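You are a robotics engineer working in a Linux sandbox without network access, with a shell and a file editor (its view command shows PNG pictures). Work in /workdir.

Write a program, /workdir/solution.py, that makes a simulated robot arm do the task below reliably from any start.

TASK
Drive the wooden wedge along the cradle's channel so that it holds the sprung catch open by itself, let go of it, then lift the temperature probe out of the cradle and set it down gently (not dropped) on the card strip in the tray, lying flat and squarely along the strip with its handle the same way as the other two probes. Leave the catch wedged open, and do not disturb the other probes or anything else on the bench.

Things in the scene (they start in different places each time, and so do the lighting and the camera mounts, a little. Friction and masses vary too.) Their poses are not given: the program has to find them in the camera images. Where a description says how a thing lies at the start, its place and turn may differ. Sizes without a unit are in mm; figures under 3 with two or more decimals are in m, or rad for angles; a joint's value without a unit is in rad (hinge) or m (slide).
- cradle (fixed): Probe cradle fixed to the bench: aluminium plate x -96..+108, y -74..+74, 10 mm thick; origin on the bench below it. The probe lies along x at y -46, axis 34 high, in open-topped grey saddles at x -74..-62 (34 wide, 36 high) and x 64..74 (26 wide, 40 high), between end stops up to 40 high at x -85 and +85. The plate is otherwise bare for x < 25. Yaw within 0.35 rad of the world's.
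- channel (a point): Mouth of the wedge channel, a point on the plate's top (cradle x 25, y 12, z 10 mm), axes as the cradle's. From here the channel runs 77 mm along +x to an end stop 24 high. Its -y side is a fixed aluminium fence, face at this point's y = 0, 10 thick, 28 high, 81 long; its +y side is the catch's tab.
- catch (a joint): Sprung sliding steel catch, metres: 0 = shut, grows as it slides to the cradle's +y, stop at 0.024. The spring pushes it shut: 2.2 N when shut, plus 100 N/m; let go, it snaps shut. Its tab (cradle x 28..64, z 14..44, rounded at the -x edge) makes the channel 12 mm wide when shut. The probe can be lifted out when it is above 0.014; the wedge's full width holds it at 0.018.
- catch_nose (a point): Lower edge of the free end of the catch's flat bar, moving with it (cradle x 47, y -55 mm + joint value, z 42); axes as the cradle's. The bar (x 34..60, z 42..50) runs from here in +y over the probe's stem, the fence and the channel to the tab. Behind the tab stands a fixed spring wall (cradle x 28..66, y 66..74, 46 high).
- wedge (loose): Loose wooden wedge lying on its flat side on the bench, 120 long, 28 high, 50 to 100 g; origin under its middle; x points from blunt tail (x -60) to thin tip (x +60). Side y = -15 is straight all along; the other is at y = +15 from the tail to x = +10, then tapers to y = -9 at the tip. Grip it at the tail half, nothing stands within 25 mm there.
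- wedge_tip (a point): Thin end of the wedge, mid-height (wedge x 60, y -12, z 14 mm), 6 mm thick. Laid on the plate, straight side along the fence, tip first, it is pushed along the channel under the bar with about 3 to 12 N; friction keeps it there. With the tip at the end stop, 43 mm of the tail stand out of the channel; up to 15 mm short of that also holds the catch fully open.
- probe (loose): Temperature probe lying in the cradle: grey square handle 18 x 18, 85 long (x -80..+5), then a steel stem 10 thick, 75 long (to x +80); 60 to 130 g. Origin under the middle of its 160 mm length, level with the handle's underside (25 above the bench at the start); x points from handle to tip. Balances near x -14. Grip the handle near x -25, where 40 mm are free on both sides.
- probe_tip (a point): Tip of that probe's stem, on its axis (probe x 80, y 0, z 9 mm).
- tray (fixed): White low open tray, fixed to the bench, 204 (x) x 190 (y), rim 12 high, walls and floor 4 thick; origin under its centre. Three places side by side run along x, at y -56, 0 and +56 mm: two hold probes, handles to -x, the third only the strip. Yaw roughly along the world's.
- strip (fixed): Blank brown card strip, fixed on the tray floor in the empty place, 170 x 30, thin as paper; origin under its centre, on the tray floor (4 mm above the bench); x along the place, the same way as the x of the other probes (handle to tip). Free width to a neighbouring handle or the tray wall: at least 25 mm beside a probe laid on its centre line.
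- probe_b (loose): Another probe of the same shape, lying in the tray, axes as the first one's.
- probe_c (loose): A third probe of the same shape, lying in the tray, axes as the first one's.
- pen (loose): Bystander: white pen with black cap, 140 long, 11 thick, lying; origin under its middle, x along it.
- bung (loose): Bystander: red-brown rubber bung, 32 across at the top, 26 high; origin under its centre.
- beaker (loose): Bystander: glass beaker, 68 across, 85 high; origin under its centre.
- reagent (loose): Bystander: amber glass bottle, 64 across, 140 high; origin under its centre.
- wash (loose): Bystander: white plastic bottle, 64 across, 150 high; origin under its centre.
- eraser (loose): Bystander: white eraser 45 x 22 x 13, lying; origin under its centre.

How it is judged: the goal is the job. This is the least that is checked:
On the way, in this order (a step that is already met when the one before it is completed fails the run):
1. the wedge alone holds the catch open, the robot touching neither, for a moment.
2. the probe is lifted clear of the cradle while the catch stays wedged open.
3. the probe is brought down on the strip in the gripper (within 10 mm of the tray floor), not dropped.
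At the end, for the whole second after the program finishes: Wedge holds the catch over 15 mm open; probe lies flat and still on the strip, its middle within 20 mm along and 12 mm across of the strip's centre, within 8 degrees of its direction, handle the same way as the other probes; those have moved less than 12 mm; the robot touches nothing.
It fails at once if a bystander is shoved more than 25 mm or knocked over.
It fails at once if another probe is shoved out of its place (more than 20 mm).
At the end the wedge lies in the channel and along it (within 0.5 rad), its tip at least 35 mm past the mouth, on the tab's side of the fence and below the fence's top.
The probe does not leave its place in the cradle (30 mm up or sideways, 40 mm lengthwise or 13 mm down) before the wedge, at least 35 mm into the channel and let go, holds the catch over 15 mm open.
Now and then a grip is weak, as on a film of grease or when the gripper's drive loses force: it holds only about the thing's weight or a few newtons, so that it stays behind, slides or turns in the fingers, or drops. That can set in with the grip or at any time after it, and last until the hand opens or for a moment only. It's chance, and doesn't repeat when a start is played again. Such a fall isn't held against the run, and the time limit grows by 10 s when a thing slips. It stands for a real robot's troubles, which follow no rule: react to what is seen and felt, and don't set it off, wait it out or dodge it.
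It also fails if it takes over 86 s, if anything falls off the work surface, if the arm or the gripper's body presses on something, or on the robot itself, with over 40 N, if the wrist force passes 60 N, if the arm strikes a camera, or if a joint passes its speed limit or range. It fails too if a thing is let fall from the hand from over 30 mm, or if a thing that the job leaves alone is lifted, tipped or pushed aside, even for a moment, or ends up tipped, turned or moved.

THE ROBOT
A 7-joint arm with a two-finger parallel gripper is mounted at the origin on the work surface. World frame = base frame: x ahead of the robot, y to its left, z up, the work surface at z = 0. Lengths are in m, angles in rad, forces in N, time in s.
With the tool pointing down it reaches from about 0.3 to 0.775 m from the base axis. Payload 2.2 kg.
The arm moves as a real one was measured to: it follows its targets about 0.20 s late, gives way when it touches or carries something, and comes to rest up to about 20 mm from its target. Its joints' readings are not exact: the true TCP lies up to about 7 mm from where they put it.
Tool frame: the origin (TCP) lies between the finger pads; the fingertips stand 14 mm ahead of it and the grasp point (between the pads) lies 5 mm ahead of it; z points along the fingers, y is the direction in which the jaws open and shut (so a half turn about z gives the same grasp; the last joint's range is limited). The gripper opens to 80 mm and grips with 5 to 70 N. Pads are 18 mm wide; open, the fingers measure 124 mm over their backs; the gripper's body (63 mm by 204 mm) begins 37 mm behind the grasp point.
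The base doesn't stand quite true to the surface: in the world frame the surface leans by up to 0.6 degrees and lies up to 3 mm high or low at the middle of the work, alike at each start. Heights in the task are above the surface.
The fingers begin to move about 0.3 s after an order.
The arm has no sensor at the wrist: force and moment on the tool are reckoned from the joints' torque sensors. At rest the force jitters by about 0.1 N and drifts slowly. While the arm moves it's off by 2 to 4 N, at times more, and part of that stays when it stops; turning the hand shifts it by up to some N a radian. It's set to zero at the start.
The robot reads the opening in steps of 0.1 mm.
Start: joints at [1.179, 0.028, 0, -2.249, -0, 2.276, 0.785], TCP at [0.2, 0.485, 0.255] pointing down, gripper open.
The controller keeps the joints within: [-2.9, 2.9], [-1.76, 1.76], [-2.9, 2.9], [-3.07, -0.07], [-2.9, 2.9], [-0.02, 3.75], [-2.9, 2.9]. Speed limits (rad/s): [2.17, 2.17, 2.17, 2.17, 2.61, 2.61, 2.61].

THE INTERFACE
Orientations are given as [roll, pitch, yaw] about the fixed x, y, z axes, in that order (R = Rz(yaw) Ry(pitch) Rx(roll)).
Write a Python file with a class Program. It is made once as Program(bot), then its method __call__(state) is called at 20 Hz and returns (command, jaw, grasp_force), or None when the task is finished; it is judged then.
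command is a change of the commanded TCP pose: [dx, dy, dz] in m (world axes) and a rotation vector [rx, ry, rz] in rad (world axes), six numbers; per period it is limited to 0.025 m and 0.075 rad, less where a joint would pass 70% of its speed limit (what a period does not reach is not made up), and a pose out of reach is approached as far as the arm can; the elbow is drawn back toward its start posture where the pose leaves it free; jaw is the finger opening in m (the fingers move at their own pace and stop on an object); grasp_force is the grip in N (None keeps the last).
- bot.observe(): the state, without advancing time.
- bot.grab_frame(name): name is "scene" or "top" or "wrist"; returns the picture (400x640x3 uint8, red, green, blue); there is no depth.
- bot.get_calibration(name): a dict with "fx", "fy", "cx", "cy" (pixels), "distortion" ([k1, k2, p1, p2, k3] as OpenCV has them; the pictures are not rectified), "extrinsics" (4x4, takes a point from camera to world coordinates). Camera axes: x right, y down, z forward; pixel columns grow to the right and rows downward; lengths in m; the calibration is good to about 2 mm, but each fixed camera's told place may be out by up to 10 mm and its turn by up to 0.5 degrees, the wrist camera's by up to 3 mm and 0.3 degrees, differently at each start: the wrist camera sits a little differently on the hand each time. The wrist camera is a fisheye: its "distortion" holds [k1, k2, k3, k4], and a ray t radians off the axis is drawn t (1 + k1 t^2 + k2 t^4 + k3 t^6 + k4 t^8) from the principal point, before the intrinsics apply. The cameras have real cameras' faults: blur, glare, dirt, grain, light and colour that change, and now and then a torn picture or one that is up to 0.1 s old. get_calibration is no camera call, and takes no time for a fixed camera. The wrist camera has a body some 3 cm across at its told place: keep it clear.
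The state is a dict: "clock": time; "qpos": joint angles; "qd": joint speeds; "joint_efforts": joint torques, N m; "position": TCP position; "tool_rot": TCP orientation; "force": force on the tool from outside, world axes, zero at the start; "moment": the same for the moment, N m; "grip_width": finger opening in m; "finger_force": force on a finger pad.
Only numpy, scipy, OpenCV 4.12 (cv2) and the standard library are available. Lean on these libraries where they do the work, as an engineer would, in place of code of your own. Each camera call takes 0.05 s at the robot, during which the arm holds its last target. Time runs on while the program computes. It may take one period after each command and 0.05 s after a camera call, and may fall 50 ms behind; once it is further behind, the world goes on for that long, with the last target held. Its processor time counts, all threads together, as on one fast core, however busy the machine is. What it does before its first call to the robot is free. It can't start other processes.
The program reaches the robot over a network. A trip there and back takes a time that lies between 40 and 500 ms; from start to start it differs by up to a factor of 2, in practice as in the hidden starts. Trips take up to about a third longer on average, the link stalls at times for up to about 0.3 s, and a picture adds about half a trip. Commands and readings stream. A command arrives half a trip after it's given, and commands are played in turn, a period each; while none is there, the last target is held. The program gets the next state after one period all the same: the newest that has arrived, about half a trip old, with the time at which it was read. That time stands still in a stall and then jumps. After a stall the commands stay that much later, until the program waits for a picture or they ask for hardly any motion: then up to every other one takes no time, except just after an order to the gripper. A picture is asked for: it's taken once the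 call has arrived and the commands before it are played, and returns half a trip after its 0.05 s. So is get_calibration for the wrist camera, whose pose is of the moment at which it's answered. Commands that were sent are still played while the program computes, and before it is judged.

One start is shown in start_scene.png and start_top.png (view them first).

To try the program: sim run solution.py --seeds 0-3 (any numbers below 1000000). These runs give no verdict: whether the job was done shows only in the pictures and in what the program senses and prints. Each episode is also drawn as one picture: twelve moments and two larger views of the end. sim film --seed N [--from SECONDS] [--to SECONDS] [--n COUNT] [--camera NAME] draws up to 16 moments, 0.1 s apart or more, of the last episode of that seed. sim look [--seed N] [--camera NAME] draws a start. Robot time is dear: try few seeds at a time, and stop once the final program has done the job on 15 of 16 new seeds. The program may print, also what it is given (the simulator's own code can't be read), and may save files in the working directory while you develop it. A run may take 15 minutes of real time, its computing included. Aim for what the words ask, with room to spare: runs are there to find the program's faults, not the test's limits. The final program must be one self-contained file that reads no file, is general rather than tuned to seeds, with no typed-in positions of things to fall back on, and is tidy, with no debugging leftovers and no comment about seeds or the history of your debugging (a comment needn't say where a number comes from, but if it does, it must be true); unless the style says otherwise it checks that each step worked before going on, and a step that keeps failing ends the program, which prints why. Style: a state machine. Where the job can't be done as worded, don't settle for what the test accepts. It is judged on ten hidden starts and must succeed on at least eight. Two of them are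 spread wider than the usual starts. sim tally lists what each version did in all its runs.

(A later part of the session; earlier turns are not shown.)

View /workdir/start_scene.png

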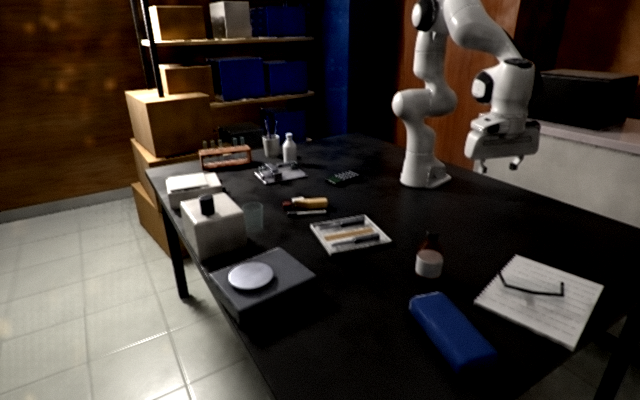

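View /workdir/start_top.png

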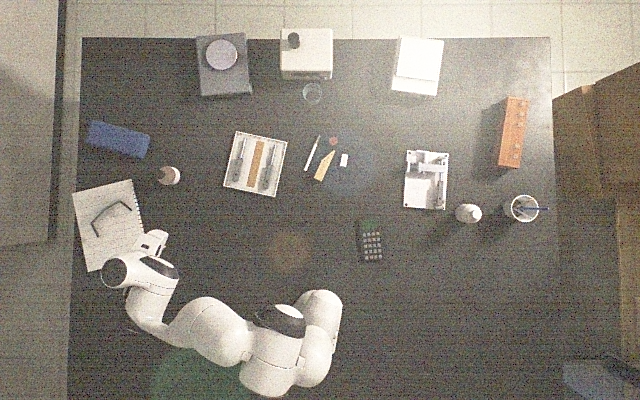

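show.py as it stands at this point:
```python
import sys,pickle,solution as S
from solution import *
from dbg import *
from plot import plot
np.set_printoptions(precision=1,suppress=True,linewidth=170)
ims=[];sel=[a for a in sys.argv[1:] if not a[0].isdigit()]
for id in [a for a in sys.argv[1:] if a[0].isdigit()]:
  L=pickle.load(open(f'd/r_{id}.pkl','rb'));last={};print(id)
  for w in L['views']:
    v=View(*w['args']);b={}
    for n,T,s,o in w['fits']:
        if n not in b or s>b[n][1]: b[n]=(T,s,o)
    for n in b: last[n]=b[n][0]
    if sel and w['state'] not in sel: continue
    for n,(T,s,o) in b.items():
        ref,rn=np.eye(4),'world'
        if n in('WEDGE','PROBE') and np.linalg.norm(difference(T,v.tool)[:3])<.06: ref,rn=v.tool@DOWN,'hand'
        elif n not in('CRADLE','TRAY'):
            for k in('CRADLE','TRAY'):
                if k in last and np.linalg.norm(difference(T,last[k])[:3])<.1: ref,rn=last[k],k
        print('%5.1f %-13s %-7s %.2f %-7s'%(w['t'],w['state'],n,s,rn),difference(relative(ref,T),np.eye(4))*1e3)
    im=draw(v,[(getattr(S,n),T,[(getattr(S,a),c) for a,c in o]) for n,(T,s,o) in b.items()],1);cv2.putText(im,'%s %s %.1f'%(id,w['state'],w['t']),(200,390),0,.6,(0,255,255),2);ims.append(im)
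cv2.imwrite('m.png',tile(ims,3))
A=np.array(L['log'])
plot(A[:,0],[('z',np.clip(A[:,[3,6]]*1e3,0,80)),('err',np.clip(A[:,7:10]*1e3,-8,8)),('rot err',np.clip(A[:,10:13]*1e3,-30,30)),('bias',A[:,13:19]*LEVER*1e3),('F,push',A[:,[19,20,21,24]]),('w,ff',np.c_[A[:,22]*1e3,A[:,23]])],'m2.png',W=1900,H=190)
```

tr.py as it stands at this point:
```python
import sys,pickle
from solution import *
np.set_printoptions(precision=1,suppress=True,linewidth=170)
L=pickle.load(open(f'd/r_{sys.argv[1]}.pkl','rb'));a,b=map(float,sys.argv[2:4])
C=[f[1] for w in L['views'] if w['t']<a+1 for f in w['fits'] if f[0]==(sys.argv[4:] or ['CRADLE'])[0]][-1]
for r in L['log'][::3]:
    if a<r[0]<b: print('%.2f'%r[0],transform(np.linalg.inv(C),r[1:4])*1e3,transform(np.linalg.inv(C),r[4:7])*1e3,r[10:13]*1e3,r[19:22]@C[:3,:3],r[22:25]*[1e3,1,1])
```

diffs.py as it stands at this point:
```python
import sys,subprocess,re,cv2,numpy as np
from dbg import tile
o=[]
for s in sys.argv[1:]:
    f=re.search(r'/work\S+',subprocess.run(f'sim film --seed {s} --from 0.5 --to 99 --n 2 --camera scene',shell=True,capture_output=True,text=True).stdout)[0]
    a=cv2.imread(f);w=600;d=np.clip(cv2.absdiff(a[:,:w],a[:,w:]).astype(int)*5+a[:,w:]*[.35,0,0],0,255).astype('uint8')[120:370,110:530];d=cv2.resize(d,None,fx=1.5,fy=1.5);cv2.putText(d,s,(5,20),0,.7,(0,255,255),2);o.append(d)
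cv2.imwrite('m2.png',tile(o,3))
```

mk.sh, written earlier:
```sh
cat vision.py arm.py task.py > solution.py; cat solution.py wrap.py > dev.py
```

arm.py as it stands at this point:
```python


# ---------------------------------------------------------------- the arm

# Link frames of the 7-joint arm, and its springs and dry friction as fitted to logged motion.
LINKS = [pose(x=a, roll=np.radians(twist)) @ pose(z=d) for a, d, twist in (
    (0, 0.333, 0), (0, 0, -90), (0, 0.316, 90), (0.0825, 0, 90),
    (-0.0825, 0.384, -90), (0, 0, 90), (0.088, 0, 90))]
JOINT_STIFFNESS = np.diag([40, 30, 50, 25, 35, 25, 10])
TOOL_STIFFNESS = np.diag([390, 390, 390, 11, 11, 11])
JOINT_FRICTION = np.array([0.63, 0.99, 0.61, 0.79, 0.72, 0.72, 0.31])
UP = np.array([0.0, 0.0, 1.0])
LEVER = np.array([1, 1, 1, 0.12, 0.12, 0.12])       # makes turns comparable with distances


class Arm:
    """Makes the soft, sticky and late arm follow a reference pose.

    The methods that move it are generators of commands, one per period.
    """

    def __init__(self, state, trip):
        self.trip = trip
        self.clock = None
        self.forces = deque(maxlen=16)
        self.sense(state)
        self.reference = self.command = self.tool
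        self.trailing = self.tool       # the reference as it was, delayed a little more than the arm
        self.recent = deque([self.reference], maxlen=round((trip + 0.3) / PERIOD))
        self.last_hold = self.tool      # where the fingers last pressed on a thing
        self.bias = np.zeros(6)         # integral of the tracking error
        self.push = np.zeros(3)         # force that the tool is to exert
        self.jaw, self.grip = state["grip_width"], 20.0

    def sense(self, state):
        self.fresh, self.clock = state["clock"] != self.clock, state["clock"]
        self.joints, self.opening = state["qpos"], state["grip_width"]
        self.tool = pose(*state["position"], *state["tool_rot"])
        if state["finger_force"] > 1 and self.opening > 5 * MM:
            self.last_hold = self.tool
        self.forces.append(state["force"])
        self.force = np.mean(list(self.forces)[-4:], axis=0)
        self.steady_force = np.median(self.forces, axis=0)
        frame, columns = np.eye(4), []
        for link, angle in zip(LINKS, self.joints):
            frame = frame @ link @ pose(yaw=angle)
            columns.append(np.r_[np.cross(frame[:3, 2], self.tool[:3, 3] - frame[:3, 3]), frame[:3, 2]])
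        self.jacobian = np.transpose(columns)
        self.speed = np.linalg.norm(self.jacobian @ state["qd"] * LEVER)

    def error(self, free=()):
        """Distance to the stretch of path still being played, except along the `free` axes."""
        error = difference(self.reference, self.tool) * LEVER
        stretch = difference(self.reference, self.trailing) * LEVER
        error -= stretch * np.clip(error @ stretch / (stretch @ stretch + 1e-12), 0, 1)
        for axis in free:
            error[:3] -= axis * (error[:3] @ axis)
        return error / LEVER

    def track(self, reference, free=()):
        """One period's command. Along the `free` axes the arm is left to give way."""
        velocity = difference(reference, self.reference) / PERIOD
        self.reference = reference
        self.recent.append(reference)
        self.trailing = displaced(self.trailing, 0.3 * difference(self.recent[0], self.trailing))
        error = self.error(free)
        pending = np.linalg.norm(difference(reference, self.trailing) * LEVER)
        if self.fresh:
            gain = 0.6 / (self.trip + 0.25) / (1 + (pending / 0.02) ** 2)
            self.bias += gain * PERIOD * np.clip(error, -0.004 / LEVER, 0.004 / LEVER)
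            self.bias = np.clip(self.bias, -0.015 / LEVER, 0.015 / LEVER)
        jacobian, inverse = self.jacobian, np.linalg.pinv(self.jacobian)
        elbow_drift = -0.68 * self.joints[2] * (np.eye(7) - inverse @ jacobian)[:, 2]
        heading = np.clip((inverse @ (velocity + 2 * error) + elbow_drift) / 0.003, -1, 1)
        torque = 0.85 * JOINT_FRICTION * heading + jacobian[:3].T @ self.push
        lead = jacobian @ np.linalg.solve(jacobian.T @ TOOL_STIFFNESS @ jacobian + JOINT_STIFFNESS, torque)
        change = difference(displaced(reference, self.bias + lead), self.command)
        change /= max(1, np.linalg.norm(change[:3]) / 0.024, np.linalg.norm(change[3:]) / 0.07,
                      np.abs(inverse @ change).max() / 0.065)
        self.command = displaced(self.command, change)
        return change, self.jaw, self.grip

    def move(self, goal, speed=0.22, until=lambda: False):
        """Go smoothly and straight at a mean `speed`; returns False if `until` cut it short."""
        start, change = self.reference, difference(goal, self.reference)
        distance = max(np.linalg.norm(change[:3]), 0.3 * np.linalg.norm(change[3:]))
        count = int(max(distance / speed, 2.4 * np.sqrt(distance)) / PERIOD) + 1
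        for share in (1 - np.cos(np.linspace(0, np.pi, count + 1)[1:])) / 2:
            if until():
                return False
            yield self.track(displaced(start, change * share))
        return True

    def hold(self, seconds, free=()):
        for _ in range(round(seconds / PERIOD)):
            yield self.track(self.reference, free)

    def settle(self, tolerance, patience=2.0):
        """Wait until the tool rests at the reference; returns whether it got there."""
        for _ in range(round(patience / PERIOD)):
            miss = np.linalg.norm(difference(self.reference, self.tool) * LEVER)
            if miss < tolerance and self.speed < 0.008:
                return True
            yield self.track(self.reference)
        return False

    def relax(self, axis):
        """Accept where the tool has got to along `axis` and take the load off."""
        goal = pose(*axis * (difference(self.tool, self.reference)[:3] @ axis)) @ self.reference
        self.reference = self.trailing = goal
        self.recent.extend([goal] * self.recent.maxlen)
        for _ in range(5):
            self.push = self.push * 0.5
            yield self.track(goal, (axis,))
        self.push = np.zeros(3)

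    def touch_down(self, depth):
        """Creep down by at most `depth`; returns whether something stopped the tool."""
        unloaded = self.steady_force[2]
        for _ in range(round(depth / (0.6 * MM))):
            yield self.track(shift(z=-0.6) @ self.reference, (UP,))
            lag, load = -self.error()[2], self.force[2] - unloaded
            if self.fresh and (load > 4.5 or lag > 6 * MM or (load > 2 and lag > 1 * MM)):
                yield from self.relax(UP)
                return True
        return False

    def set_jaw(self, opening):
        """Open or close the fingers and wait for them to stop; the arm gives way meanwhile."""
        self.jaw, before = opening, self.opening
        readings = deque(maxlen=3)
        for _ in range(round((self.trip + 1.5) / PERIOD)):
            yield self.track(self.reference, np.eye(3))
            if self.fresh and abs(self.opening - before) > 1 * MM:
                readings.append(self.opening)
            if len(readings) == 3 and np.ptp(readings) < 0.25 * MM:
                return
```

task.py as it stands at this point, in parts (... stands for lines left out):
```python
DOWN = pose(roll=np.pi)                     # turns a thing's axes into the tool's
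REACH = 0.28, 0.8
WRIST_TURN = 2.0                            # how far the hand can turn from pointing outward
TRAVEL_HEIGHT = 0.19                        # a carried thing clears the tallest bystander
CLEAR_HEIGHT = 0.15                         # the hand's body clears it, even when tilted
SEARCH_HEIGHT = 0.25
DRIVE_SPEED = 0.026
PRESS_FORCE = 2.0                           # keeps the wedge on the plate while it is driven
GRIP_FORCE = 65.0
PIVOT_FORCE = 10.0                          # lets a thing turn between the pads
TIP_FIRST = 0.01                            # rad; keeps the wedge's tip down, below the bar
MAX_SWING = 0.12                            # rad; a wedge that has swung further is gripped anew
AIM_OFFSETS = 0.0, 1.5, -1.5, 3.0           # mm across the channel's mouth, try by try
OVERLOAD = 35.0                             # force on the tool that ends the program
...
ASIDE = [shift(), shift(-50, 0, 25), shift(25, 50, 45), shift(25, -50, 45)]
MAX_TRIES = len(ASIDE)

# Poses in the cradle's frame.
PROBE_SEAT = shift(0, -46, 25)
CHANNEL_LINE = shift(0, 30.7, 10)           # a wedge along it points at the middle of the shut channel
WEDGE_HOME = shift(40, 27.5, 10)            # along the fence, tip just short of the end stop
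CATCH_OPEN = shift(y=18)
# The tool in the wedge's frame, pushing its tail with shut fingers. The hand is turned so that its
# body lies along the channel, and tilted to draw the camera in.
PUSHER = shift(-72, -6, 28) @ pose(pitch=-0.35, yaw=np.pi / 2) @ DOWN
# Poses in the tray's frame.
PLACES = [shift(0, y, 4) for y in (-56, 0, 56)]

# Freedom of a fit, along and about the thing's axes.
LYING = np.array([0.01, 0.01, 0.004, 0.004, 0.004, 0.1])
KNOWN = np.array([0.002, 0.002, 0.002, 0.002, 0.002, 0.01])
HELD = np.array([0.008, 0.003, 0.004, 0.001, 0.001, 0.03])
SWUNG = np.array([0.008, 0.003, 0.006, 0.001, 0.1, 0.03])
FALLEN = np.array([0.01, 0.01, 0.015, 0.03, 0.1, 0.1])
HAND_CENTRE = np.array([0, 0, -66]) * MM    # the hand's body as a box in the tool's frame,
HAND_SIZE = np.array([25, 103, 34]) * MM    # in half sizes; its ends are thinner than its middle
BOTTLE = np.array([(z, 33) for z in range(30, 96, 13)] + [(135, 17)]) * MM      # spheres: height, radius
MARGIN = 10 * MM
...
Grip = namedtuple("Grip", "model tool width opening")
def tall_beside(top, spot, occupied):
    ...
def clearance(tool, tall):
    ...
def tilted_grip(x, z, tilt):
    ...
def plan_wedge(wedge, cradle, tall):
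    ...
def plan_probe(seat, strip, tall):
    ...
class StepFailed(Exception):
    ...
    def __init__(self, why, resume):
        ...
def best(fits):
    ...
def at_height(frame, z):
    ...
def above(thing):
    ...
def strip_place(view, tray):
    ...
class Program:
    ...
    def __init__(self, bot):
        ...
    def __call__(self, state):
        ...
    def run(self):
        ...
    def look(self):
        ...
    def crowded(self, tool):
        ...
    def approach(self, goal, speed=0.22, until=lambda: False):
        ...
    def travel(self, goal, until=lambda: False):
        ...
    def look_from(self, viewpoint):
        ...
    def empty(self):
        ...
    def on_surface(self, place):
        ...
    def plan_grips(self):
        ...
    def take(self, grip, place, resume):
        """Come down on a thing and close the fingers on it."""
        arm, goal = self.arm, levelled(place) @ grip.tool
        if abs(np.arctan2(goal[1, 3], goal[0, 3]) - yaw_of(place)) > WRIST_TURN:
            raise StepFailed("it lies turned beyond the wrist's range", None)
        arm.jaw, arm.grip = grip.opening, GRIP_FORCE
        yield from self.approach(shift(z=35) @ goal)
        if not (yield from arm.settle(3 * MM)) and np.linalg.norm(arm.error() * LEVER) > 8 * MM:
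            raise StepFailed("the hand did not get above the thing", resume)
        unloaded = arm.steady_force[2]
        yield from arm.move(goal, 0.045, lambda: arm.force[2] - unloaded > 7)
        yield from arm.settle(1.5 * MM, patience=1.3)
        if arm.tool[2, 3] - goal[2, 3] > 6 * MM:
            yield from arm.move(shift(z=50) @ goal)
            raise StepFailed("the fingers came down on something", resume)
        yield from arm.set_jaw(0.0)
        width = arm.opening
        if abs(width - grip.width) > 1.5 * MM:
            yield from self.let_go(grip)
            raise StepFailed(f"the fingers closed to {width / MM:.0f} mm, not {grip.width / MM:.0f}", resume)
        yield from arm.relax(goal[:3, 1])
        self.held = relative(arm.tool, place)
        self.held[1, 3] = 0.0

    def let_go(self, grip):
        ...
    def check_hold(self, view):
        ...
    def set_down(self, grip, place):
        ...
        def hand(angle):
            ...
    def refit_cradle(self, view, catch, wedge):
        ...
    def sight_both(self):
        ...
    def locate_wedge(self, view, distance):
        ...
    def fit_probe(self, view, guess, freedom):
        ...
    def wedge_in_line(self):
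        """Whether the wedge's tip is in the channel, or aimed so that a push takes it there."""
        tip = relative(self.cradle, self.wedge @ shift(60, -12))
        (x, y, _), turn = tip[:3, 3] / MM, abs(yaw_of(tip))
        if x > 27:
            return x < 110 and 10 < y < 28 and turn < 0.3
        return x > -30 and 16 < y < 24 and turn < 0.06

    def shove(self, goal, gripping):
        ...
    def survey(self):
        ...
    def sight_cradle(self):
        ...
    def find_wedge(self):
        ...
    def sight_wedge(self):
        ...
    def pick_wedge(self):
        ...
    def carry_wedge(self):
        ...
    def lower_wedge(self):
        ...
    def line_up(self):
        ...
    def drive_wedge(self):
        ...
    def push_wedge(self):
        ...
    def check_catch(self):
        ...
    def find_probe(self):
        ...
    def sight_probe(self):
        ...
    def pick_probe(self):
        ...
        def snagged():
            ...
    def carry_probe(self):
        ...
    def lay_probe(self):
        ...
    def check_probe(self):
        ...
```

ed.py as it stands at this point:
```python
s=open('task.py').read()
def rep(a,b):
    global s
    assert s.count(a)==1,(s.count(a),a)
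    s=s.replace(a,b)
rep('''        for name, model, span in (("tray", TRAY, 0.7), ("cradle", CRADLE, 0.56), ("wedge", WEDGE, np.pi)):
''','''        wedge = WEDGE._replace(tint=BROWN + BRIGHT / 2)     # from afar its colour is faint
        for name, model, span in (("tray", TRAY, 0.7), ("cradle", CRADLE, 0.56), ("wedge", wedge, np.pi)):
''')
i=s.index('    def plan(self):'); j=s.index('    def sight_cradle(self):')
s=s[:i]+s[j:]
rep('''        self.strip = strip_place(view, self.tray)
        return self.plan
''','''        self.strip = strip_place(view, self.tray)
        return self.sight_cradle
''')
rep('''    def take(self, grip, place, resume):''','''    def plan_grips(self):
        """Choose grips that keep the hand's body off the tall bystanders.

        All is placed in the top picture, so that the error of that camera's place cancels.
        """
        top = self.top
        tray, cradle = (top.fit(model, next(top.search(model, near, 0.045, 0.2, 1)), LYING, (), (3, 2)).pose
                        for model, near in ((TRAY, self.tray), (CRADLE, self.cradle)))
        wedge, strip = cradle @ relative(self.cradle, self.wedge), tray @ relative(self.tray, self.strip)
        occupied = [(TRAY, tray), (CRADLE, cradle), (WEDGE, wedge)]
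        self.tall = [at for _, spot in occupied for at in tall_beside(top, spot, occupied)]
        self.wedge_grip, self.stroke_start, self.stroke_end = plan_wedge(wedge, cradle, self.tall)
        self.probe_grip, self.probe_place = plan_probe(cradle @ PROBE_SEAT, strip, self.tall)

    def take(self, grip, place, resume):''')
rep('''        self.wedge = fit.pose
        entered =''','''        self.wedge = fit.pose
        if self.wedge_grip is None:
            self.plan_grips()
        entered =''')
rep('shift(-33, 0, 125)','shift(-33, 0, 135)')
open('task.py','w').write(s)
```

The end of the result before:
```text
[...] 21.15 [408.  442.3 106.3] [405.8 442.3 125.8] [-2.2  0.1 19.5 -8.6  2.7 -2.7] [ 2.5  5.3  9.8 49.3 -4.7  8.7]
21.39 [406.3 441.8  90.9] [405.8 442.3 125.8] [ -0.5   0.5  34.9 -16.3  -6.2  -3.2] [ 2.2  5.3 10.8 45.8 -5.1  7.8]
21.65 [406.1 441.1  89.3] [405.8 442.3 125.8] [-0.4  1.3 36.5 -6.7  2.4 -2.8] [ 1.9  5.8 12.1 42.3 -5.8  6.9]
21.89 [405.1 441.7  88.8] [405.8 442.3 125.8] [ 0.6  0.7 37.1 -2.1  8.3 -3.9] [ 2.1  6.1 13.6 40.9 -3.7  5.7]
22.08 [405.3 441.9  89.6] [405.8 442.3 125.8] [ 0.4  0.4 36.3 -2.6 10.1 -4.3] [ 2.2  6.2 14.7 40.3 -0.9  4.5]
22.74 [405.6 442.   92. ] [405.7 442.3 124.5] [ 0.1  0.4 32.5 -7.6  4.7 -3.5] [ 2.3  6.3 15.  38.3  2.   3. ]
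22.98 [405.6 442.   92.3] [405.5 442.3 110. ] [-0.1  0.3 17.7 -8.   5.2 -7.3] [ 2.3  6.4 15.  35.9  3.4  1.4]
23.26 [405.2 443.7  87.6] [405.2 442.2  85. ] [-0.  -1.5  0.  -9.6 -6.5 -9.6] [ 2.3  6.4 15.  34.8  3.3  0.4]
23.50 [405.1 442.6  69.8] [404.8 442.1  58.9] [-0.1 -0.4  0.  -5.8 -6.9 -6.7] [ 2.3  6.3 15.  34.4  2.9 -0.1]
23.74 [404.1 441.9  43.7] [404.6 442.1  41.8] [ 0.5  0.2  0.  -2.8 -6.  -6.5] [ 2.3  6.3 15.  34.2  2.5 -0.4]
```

```bash
cd /workdir && cp arm.py arm_v1.py && cat > ed.py <<'E'
s=open('arm.py').read()
def rep(a,b):
    global s
    assert s.count(a)==1,(s.count(a),a)
    s=s.replace(a,b)
i=s.index('    def settle('); j=s.index('        for _ in range(5):')
s=s[:i]+'''    def restart(self, reference):
        self.reference = self.trailing = reference
        self.recent.extend([reference] * self.recent.maxlen)

    def settle(self, tolerance, patience=2.0, make_up=True):
        """Wait until the tool rests at the reference; returns whether it got there."""
        goal = self.reference
        for _ in range(round(patience / PERIOD)):
            miss = np.linalg.norm(difference(goal, self.tool) * LEVER)
            if miss < tolerance and self.speed < 0.008:
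                return True
            yield self.track(goal)
        if make_up and miss > 12 * MM and self.speed < 0.02 and np.linalg.norm(self.force) < 350 * miss:
            # Far off, yet nothing holds the tool: the controller has cut some commands short.
            self.command = displaced(self.command, difference(self.tool, goal))
            self.restart(self.tool)
            yield from self.move(goal, 0.1)
            return (yield from self.settle(tolerance, patience, make_up=False))
        return False

    def relax(self, axis):
        """Accept where the tool has got to along `axis` and take the load off."""
        goal = pose(*axis * (difference(self.tool, self.reference)[:3] @ axis)) @ self.reference
        self.restart(goal)
'''+s[j:]
open('arm.py','w').write(s)
E
python3 ed.py && sed -i "s/a.jaw\])/a.jaw,st['qpos']])/" wrap.py && sh mk.sh && sim run dev.py --seeds 413 | tee o.txt | grep -v -e printed; python3 show.py 06815 lower_wedge line_up sight_wedge check_catch check_probe;  python3 - <<'E'
import pickle,numpy as np
np.set_printoptions(precision=2,suppress=True,linewidth=200)
A=np.array(pickle.load(open('d/r_06815.pkl','rb'))['log'])
for r in A[::4]:
    if 15<r[0]<24: print('%.2f'%r[0],np.round(r[1:4]*1e3),np.round(r[4:7]*1e3),r[-7:])
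E
```

View /workdir/m.png

```text
seed 413: ran (81.07 s, 1.12 s of it while the program computed)
  peaks (forces smoothed over 0.04 s; joint_speed as a share of its limit): {'wrist_N': 19.34, 'joint_speed': 0.7}
    id 06815 trip 0.17
    push_wedge: the tip caught at the channel's mouth; going back to sight_wedge
    push_wedge: the tip caught at the channel's mouth; going back to sight_wedge
    push_wedge: the tip caught at the channel's mouth; going back to sight_wedge
    giving up in push_wedge: the tip caught at the channel's mouth
    survey@0.4 sight_cradle@3.3 sight_wedge@6.5 pick_wedge@9.7 carry_wedge@16.1 lower_wedge@22.2 line_up@26.6 drive_wedge@27.6 sight_wedge@29.7 push_wedge@32.5 sight_wedge@42.8 push_wedge@45.8 sight_wedge@55.2 push_wedge@58.6 sight_wedge@68.0 push_wedge@70.9
seed 413 drawn, picture: /workdir/pics/film_65_413.png
1 run
06815
  9.7 sight_wedge   WEDGE   1.00 world   [501.7  61.    0.8   0.   -0.  -91.6]
 23.0 lower_wedge   WEDGE   0.91 hand    [ 35.3  -0.2 -40.1  -1.2 450.2  -1.8]
 23.0 lower_wedge   CRADLE  0.85 world   [ 521.7  373.9    0.6   -1.3   -3.4 -314.5]
 27.1 line_up       WEDGE   0.99 hand    [ 36.9  -0.1 -38.5  -0.2 416.6  -1.1]
 27.1 line_up       CRADLE  0.72 world   [ 517.8  373.4    1.4   -1.1   -3.5 -309.3]
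 32.5 sight_wedge   WEDGE   0.99 CRADLE  [-72.2  31.3   9.5   0.6   3.6 -14. ]
 45.8 sight_wedge   WEDGE   0.99 CRADLE  [-28.4  34.4  11.2   0.7   3.6  85. ]
 58.6 sight_wedge   WEDGE   0.95 CRADLE  [-28.9  35.2  10.2   0.5   3.6  79.5]
 70.9 sight_wedge   WEDGE   0.96 CRADLE  [-28.5  34.9  10.6   0.7   3.6  74.8]
15.03 [452.  63.  26.] [450.  65.  54.] [ 0.47  0.53 -0.27 -2.66  0.01  3.55  1.12]
15.17 [454.  64.  35.] [450.  65.  54.] [ 0.48  0.5  -0.28 -2.67  0.03  3.52  1.11]
15.44 [454.  67.  52.] [450.  65.  54.] [ 0.49  0.43 -0.28 -2.69  0.04  3.5   1.09]
15.62 [451.  66.  53.] [450.  65.  54.] [ 0.49  0.43 -0.28 -2.7   0.04  3.5   1.09]
15.83 [449.  64.  52.] [450.  65.  55.] [ 0.49  0.43 -0.28 -2.7   0.04  3.49  1.09]
16.33 [449.  63.  52.] [450.  65.  79.] [ 0.49  0.42 -0.28 -2.7   0.05  3.48  1.08]
16.55 [450.  63.  54.] [450.  65. 122.] [ 0.49  0.42 -0.28 -2.7   0.07  3.48  1.06]
16.75 [455.  59.  74.] [450.  65. 166.] [ 0.57  0.36 -0.35 -2.71  0.14  3.42  1.  ]
16.95 [461.  58. 112.] [450.  65. 189.] [ 0.83  0.26 -0.58 -2.72  0.27  3.32  0.89]
17.15 [457.  61. 135.] [449.  72. 190.] [ 1.13  0.2  -0.86 -2.74  0.35  3.25  0.83]
17.35 [453.  63. 147.] [446. 101. 190.] [ 1.38  0.18 -1.09 -2.75  0.39  3.21  0.8 ]
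17.55 [449.  70. 146.] [440. 150. 190.] [ 1.41  0.17 -1.11 -2.76  0.41  3.2   0.8 ]
17.75 [443.  97. 145.] [433. 212. 190.] [ 1.52  0.19 -1.15 -2.75  0.44  3.17  0.86]
17.93 [437. 139. 144.] [425. 279. 190.] [ 1.65  0.24 -1.18 -2.72  0.47  3.12  0.97]
18.12 [431. 184. 143.] [417. 343. 190.] [ 1.77  0.32 -1.18 -2.67  0.49  3.06  1.1 ]
18.35 [423. 259. 147.] [411. 396. 190.] [ 1.89  0.44 -1.18 -2.55  0.49  2.92  1.32]
18.55 [412. 339. 151.] [407. 430. 190.] [ 1.96  0.55 -1.14 -2.4   0.49  2.78  1.51]
18.74 [404. 391. 149.] [406. 443. 190.] [ 1.96  0.64 -1.09 -2.28  0.46  2.68  1.65]
18.94 [400. 425. 147.] [406. 443. 176.] [ 1.95  0.7  -1.06 -2.18  0.41  2.62  1.76]
19.12 [400. 438. 146.] [406. 443. 154.] [ 1.92  0.7  -1.03 -2.14  0.37  2.6   1.82]
19.32 [404. 437. 135.] [406. 443. 150.] [ 1.87  0.7  -0.98 -2.13  0.34  2.63  1.85]
19.55 [405. 436. 110.] [406. 443. 150.] [ 1.79  0.71 -0.89 -2.13  0.31  2.68  1.89]
19.72 [406. 434. 104.] [406. 443. 150.] [ 1.77  0.71 -0.87 -2.13  0.28  2.68  1.91]
19.93 [406. 435. 106.] [406. 443. 150.] [ 1.76  0.7  -0.86 -2.13  0.22  2.68  1.95]
20.14 [404. 437. 107.] [406. 443. 150.] [ 1.74  0.68 -0.85 -2.13  0.18  2.68  1.98]
20.33 [405. 438. 109.] [405. 438. 112.] [ 1.72  0.67 -0.83 -2.13  0.15  2.69  2.01]
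20.54 [406. 439. 110.] [405. 441. 136.] [ 1.69  0.65 -0.8  -2.13  0.11  2.7   2.03]
20.75 [408. 440. 114.] [406. 443. 150.] [ 1.67  0.63 -0.78 -2.13  0.07  2.7   2.05]
20.92 [409. 447. 129.] [406. 443. 150.] [ 1.67  0.59 -0.78 -2.13  0.03  2.7   2.07]
21.15 [409. 450. 150.] [406. 443. 150.] [ 1.65  0.53 -0.78 -2.13 -0.01  2.68  2.09]
21.35 [411. 448. 152.] [406. 443. 150.] [ 1.63  0.51 -0.76 -2.14 -0.04  2.67  2.1 ]
21.54 [409. 446. 150.] [406. 443. 150.] [ 1.61  0.5  -0.74 -2.14 -0.07  2.67  2.12]
21.73 [408. 446. 149.] [406. 443. 150.] [ 1.6   0.5  -0.72 -2.14 -0.1   2.66  2.15]
21.93 [406. 445. 148.] [406. 443. 138.] [ 1.58  0.49 -0.71 -2.14 -0.13  2.65  2.17]
22.08 [406. 444. 148.] [406. 443. 126.] [ 1.57  0.48 -0.69 -2.14 -0.16  2.64  2.19]
22.34 [404. 443. 140.] [406. 443. 126.] [ 1.53  0.49 -0.66 -2.14 -0.19  2.65  2.22]
22.54 [403. 442. 129.] [406. 443. 126.] [ 1.51  0.5  -0.63 -2.14 -0.2   2.66  2.23]
22.73 [405. 441. 125.] [406. 443. 126.] [ 1.49  0.5  -0.62 -2.14 -0.21  2.66  2.24]
23.30 [406. 441. 124.] [406. 443. 118.] [ 1.46  0.5  -0.59 -2.13 -0.24  2.68  2.26]
23.48 [405. 442. 124.] [406. 443. 102.] [ 1.46  0.5  -0.58 -2.13 -0.25  2.68  2.27]
23.70 [404. 442. 118.] [407. 443.  81.] [ 1.44  0.51 -0.56 -2.13 -0.26  2.68  2.28]
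23.88 [404. 441. 105.] [407. 443.  61.] [ 1.41  0.53 -0.54 -2.13 -0.27  2.71  2.29]
```

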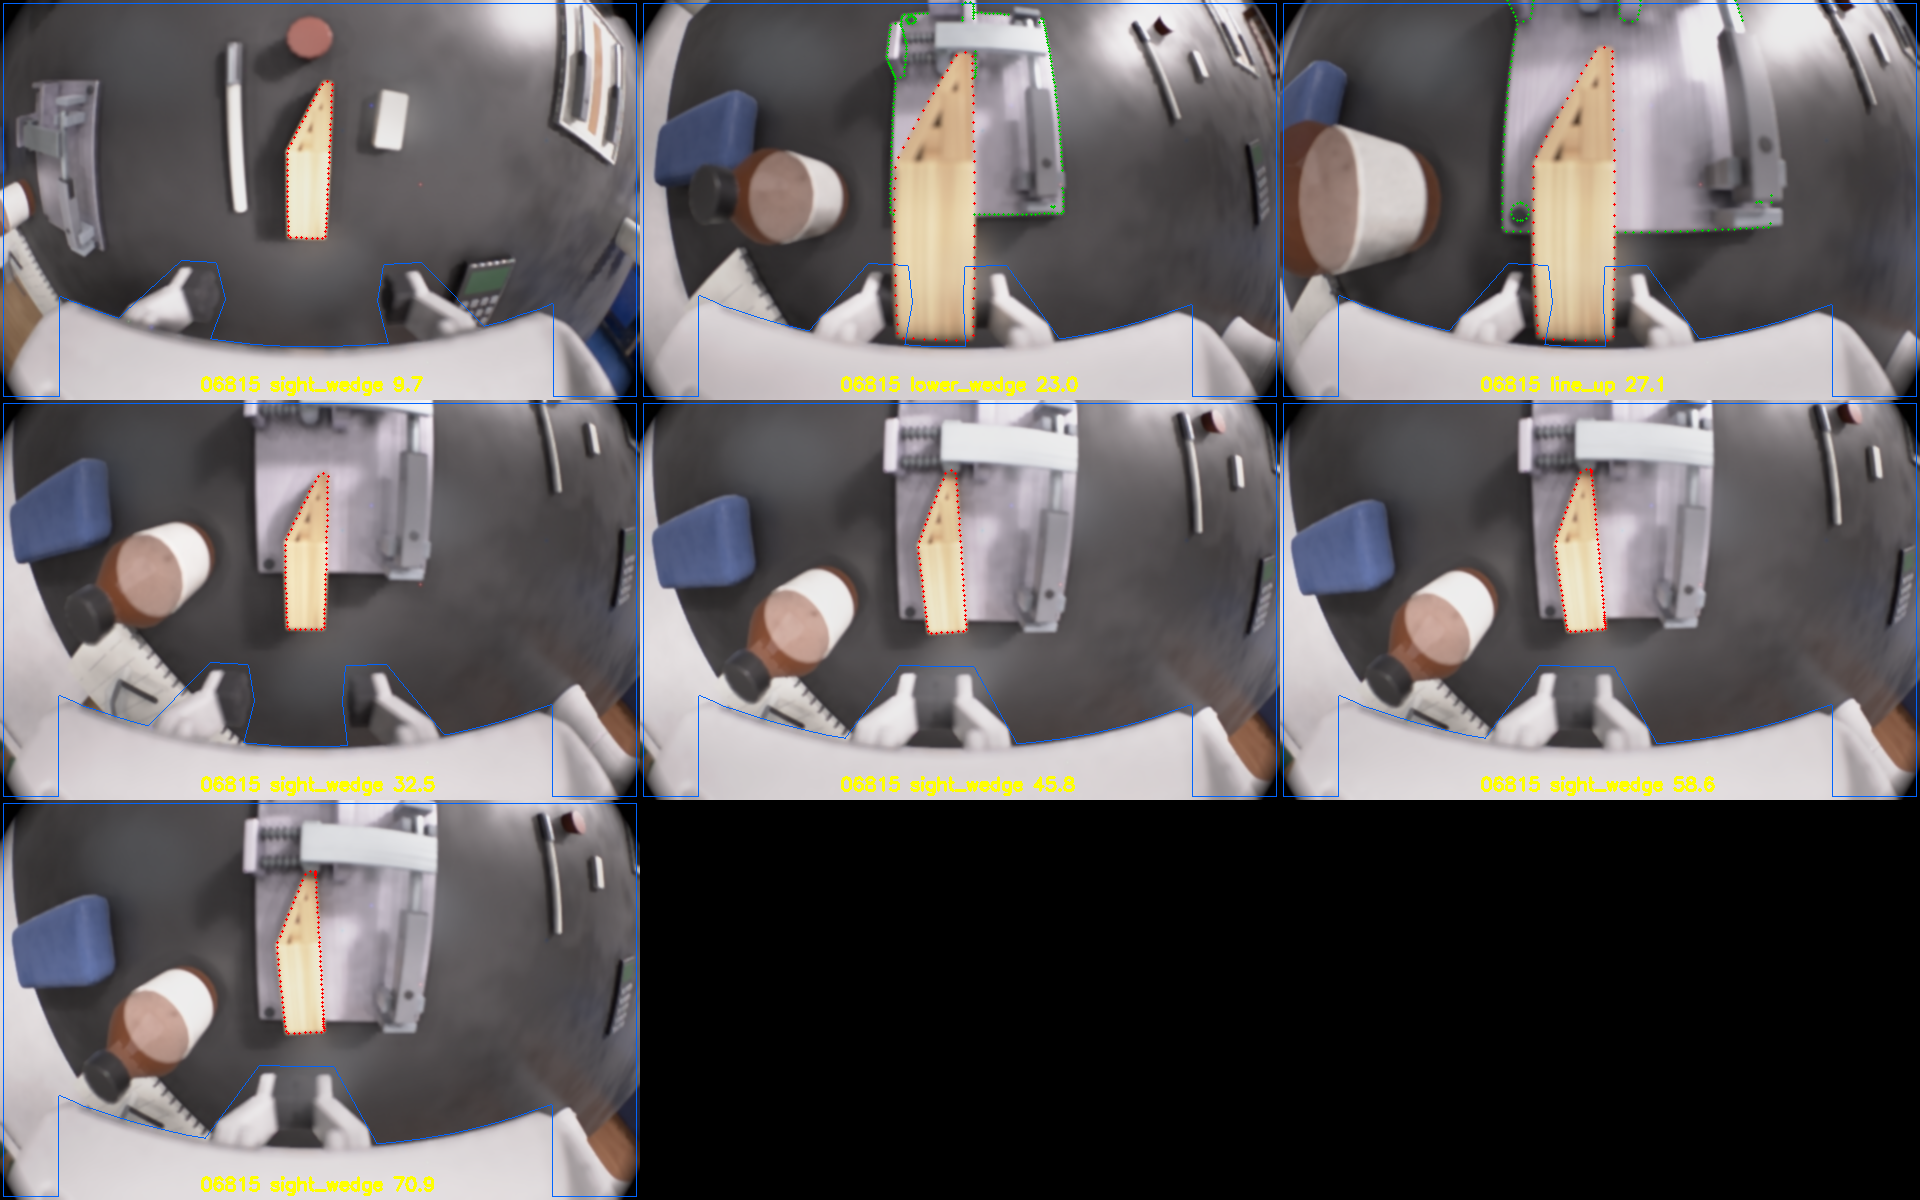

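```bash
cd /workdir && python3 tr.py 06815 36 41; ls *.py; grep -l plan_wedge *.py
```

```text
36.10 [-157.7   23.5   62. ] [-156.    26.1   63.6] [  0.6 -21.6   6. ] [-0.9 -2.2 -0.3] [0.4 0.  0. ]
36.25 [-156.9   24.8   63. ] [-156.    26.1   63.6] [ -1.2 -18.2   5.2] [-1.8 -1.2 -0.5] [0.4 0.  0. ]
36.40 [-156.3   25.6   63.4] [-156.    26.1   62.1] [ -1.5 -13.2   3.3] [-1.9 -0.5 -1.2] [0.4 0.  0. ]
36.56 [-156.1   26.3   63.6] [-156.    26.1   55.5] [-1.6 -7.2  0.3] [-1.8 -0.7 -1.9] [0.4 0.  0. ]
36.70 [-155.9   26.8   63.8] [-156.1   26.1   46.6] [-2.1 -1.7 -1.6] [-0.6 -0.5 -0.5] [0.4 0.  0. ]
36.84 [-155.7   26.7   63.4] [-156.1   26.1   40. ] [-0.4  1.3 -4.4] [-1.9 -0.9 -0. ] [0.4 0.  0. ]
37.01 [-155.5   26.1   59.4] [-156.1   26.1   38.6] [ 2.8  7.  -9.8] [-0.4  0.1 -0.8] [0.4 0.  0. ]
37.12 [-155.9   25.5   53.6] [-156.1   26.1   38.6] [ 3.5  7.2 -9.2] [-1.5 -2.4 -0.4] [0.4 0.  0. ]
37.29 [-156.3   25.    44.3] [-156.1   26.1   38.6] [ 2.8  4.4 -5.6] [-0.  -1.2  1. ] [0.4 0.  0. ]
37.45 [-156.4   25.4   39.2] [-156.1   26.1   38.6] [ 1.5  2.3 -3.8] [-1.8 -1.4 -0.9] [0.4 0.  0. ]
37.59 [-156.1   26.2   38.4] [-155.9   26.1   38.6] [ 0.6  2.2 -3.4] [-0.1 -2.2 -0.9] [0.4 0.  0. ]
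37.75 [-155.5   27.2   39.1] [-154.7   26.    38.6] [-0.8  3.4 -3.1] [-1.3 -2.1 -0.5] [0.4 0.  0. ]
37.90 [-155.1   27.8   39.5] [-153.    26.    38.6] [-1.3  3.7 -3. ] [-0.8 -2.4 -0.4] [0.4 0.  0. ]
38.02 [-155.1   27.8   39.5] [-150.9   25.9   38.6] [-1.1  3.5 -3.1] [-1.1 -2.8 -0.1] [0.4 0.  0. ]
38.20 [-154.5   27.9   39.6] [-148.6   25.8   38.6] [-0.5  2.8 -2.8] [-0.9 -2.6 -0.7] [0.4 0.  0. ]
38.35 [-152.9   27.5   39.5] [-146.1   25.7   38.6] [ 0.4  2.4 -1.8] [-0.7 -2.1  0.1] [0.4 0.  0. ]
38.50 [-150.7   26.9   39.2] [-143.4   25.6   38.6] [ 1.5  2.1 -0.6] [-1.1 -0.2 -0.2] [0.4 0.2 0. ]
38.64 [-148.7   26.5   39.2] [-140.5   25.5   38.6] [2.3 2.1 0.4] [-0.1 -0.4 -1.7] [0.4 0.2 0. ]
38.80 [-146.1   26.    39.2] [-137.5   25.4   38.6] [3.2 2.1 1.9] [-1.2 -2.1  0.2] [0.4 0.2 0. ]
38.94 [-143.4   25.6   39.1] [-134.3   25.3   38.6] [4.  2.6 2.4] [-0.1 -1.1 -1.3] [0.4 0.2 0. ]
39.10 [-140.3   25.2   39. ] [-130.9   25.2   38.6] [4.6 3.2 1.2] [-1.8 -1.4  1. ] [0.4 0.2 0. ]
39.26 [-137.1   25.    39. ] [-127.5   25.    38.6] [4.3 3.4 0. ] [-3.2 -1.1 -0.3] [0.4 0.2 0. ]
39.39 [-134.4   24.9   38.9] [-123.9   24.9   38.6] [ 3.9  3.1 -0.4] [-3.6 -2.3 -0.6] [0.4 0.2 0. ]
39.56 [-130.7   24.7   38.8] [-120.2   24.8   38.6] [2.7 1.8 1.1] [-0.9 -0.7 -1.4] [0.4 0.2 0. ]
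39.70 [-127.4   24.6   38.8] [-116.3   24.6   38.6] [1.5 0.4 3.1] [-0.9 -0.8 -1.7] [0.4 0.2 0. ]
39.84 [-124.    24.5   38.8] [-112.4   24.5   38.6] [ 0.5 -0.7  4.5] [-0.3 -2.  -1.1] [0.4 0.2 0. ]
39.98 [-120.7   24.4   38.7] [-108.4   24.3   38.6] [ 0.1 -0.9  4. ] [-0.5 -2.5 -0.6] [0.4 0.2 0. ]
40.15 [-116.3   24.3   38.7] [-104.2   24.2   38.6] [ 0.2 -0.1  1.1] [-0.7 -0.8  0.6] [0.4 0.2 0. ]
40.31 [-112.3   24.3   38.6] [-100.    24.    38.6] [ 0.3  0.6 -1.1] [-1.  -2.7 -0.8] [0.4 0.2 0. ]
40.46 [-108.3   24.2   38.6] [-95.6  23.8  38.6] [-0.1  0.  -0.2] [-1.9  0.5 -1. ] [0.4 0.5 0. ]
40.58 [-108.1   24.5   38.7] [-91.2  23.7  38.6] [-1.  -4.9 -0.1] [-5.  -0.3  1.4] [0.4 1.6 0.1]
40.76 [-107.8   24.8   38.7] [-86.7  23.5  38.6] [ -1.5 -10.6  -1.4] [-6.2 -0.6  0.8] [0.4 2.7 0.5]
40.91 [-107.6   25.1   38.8] [-82.1  23.3  38.6] [ -1.2 -14.8  -4.2] [-9.6 -0.8  1.4] [0.4 3.8 1.6]
a.py
arm.py
arm_v1.py
dbg.py
dev.py
devi.py
diffs.py
ed.py
ends.py
fitarm.py
inj.py
kin.py
plot.py
show.py
simarm.py
solution.py
st.py
st2.py
st3.py
survey.py
survey2.py
survey3.py
task.py
task_v1.py
task_v2.py
tr.py
vision.py
wrap.py
dev.py
solution.py
task.py
task_v2.py
```

```bash
cd /workdir && cat > ed.py <<'E'
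s=open('task.py').read()
def rep(a,b):
    global s
    assert s.count(a)==1,(s.count(a),a)
    s=s.replace(a,b)
rep('''# The tool in the wedge's frame, pushing its tail with shut fingers. The hand is turned so that its
# body lies along the channel, and tilted to draw the camera in.
PUSHER = shift(-72, -6, 28)''','''# The tool in the wedge's frame, pushing its tail with shut fingers in line with its centre of mass.
# The hand is turned so that its body lies along the channel, and tilted to draw the camera in.
PUSHER = shift(-72, -1.5, 28)''')
rep('''        if x > 27:
            return x < 110 and 10 < y < 28 and turn < 0.3
        return x > -30 and 16 < y < 24 and turn < 0.06
''','''        if x > 27:
            return x < 110 and 10 < y < (28 if x > 36 else 24) and turn < 0.3
        return x > -30 and 16 < y < 24 and turn < 0.06
''')
rep('''        self.tall = [at for _, spot in occupied for at in tall_beside(top, spot, occupied)]
        self.wedge_grip, self.stroke_start, self.stroke_end = plan_wedge(wedge, cradle, self.tall)
        self.probe_grip, self.probe_place = plan_probe(cradle @ PROBE_SEAT, strip, self.tall)
''','''        tall = [at for _, spot in occupied for at in tall_beside(top, spot, occupied)]
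        self.wedge_grip, self.stroke_start, self.stroke_end = plan_wedge(wedge, cradle, tall)
        self.probe_grip, self.probe_place = plan_probe(cradle @ PROBE_SEAT, strip, tall)
        self.tall = [at + difference(self.cradle, cradle)[:2] for at in tall]
''')
rep('''        arm.jaw, arm.grip = grip.opening, GRIP_FORCE
''','''        if self.failures and clearance(goal, self.tall) < -5 * MM:     # it may have left its planned place
            raise StepFailed("a tall bystander leaves no room for the hand", None)
        arm.jaw, arm.grip = grip.opening, GRIP_FORCE
''')
open('task.py','w').write(s)
E
python3 ed.py && sh mk.sh && sim run dev.py --seeds 413,416,422,457 | tee o.txt | grep -v -e printed -e drawn; python3 diffs.py 413 416 422 457
```

View /workdir/m2.png

```text
seed 413: ran (49.15 s, 1.02 s of it while the program computed)
  peaks (forces smoothed over 0.04 s; joint_speed as a share of its limit): {'wrist_N': 15.55, 'joint_speed': 0.7}
    id 06815 trip 0.17
    push_wedge: the tip caught at the channel's mouth; going back to sight_wedge
    giving up in pick_wedge: a tall bystander leaves no room for the hand
    survey@0.4 sight_cradle@3.3 sight_wedge@6.5 pick_wedge@10.1 carry_wedge@16.6 lower_wedge@22.6 line_up@27.5 drive_wedge@28.5 sight_wedge@30.5 push_wedge@33.4 sight_wedge@44.7 pick_wedge@47.7
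seed 416: ran (70.65 s, 1.17 s of it while the program computed)
  peaks (forces smoothed over 0.04 s; joint_speed as a share of its limit): {'wrist_N': 5.35, 'joint_speed': 0.63}
    id 86257 trip 0.15
    the wedge is home, within 1.5 mm
    the probe is off by 5 mm along, 2 mm across and 0.8 degrees
    done: the catch is wedged open and the probe lies on the strip
    survey@0.4 sight_cradle@3.3 sight_wedge@6.3 pick_wedge@10.7 carry_wedge@16.9 lower_wedge@22.1 line_up@26.9 drive_wedge@28.0 sight_wedge@31.4 push_wedge@33.7 check_catch@44.8 pick_probe@47.6 carry_probe@54.1 lay_probe@59.7 check_probe@67.1
seed 422: ran (56.67 s, 0.95 s of it while the program computed)
  peaks (forces smoothed over 0.04 s; joint_speed as a share of its limit): {'wrist_N': 5.89, 'joint_speed': 0.37}
    id 29943 trip 0.19
    the wedge is home, within 1.4 mm
    the probe is off by 3 mm along, 1 mm across and 0.7 degrees
    done: the catch is wedged open and the probe lies on the strip
    survey@0.4 sight_cradle@3.4 sight_wedge@6.1 pick_wedge@9.1 carry_wedge@15.6 lower_wedge@18.3 line_up@23.1 drive_wedge@24.3 check_catch@30.2 pick_probe@32.2 carry_probe@38.4 lay_probe@44.1 check_probe@52.9
seed 457: ran (59.03 s, 0.92 s of it while the program computed)
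  peaks (forces smoothed over 0.04 s; joint_speed as a share of its limit): {'wrist_N': 5.23, 'joint_speed': 0.54}
    id 19719 trip 0.17
    the wedge is home, within 0.8 mm
    the probe is off by 1 mm along, 2 mm across and 0.7 degrees
    done: the catch is wedged open and the probe lies on the strip
    survey@0.4 sight_cradle@3.4 sight_wedge@6.6 pick_wedge@9.7 carry_wedge@16.1 lower_wedge@20.5 line_up@24.9 drive_wedge@25.4 check_catch@31.4 pick_probe@34.1 carry_probe@40.2 lay_probe@46.2 check_probe@54.5
4 run
```

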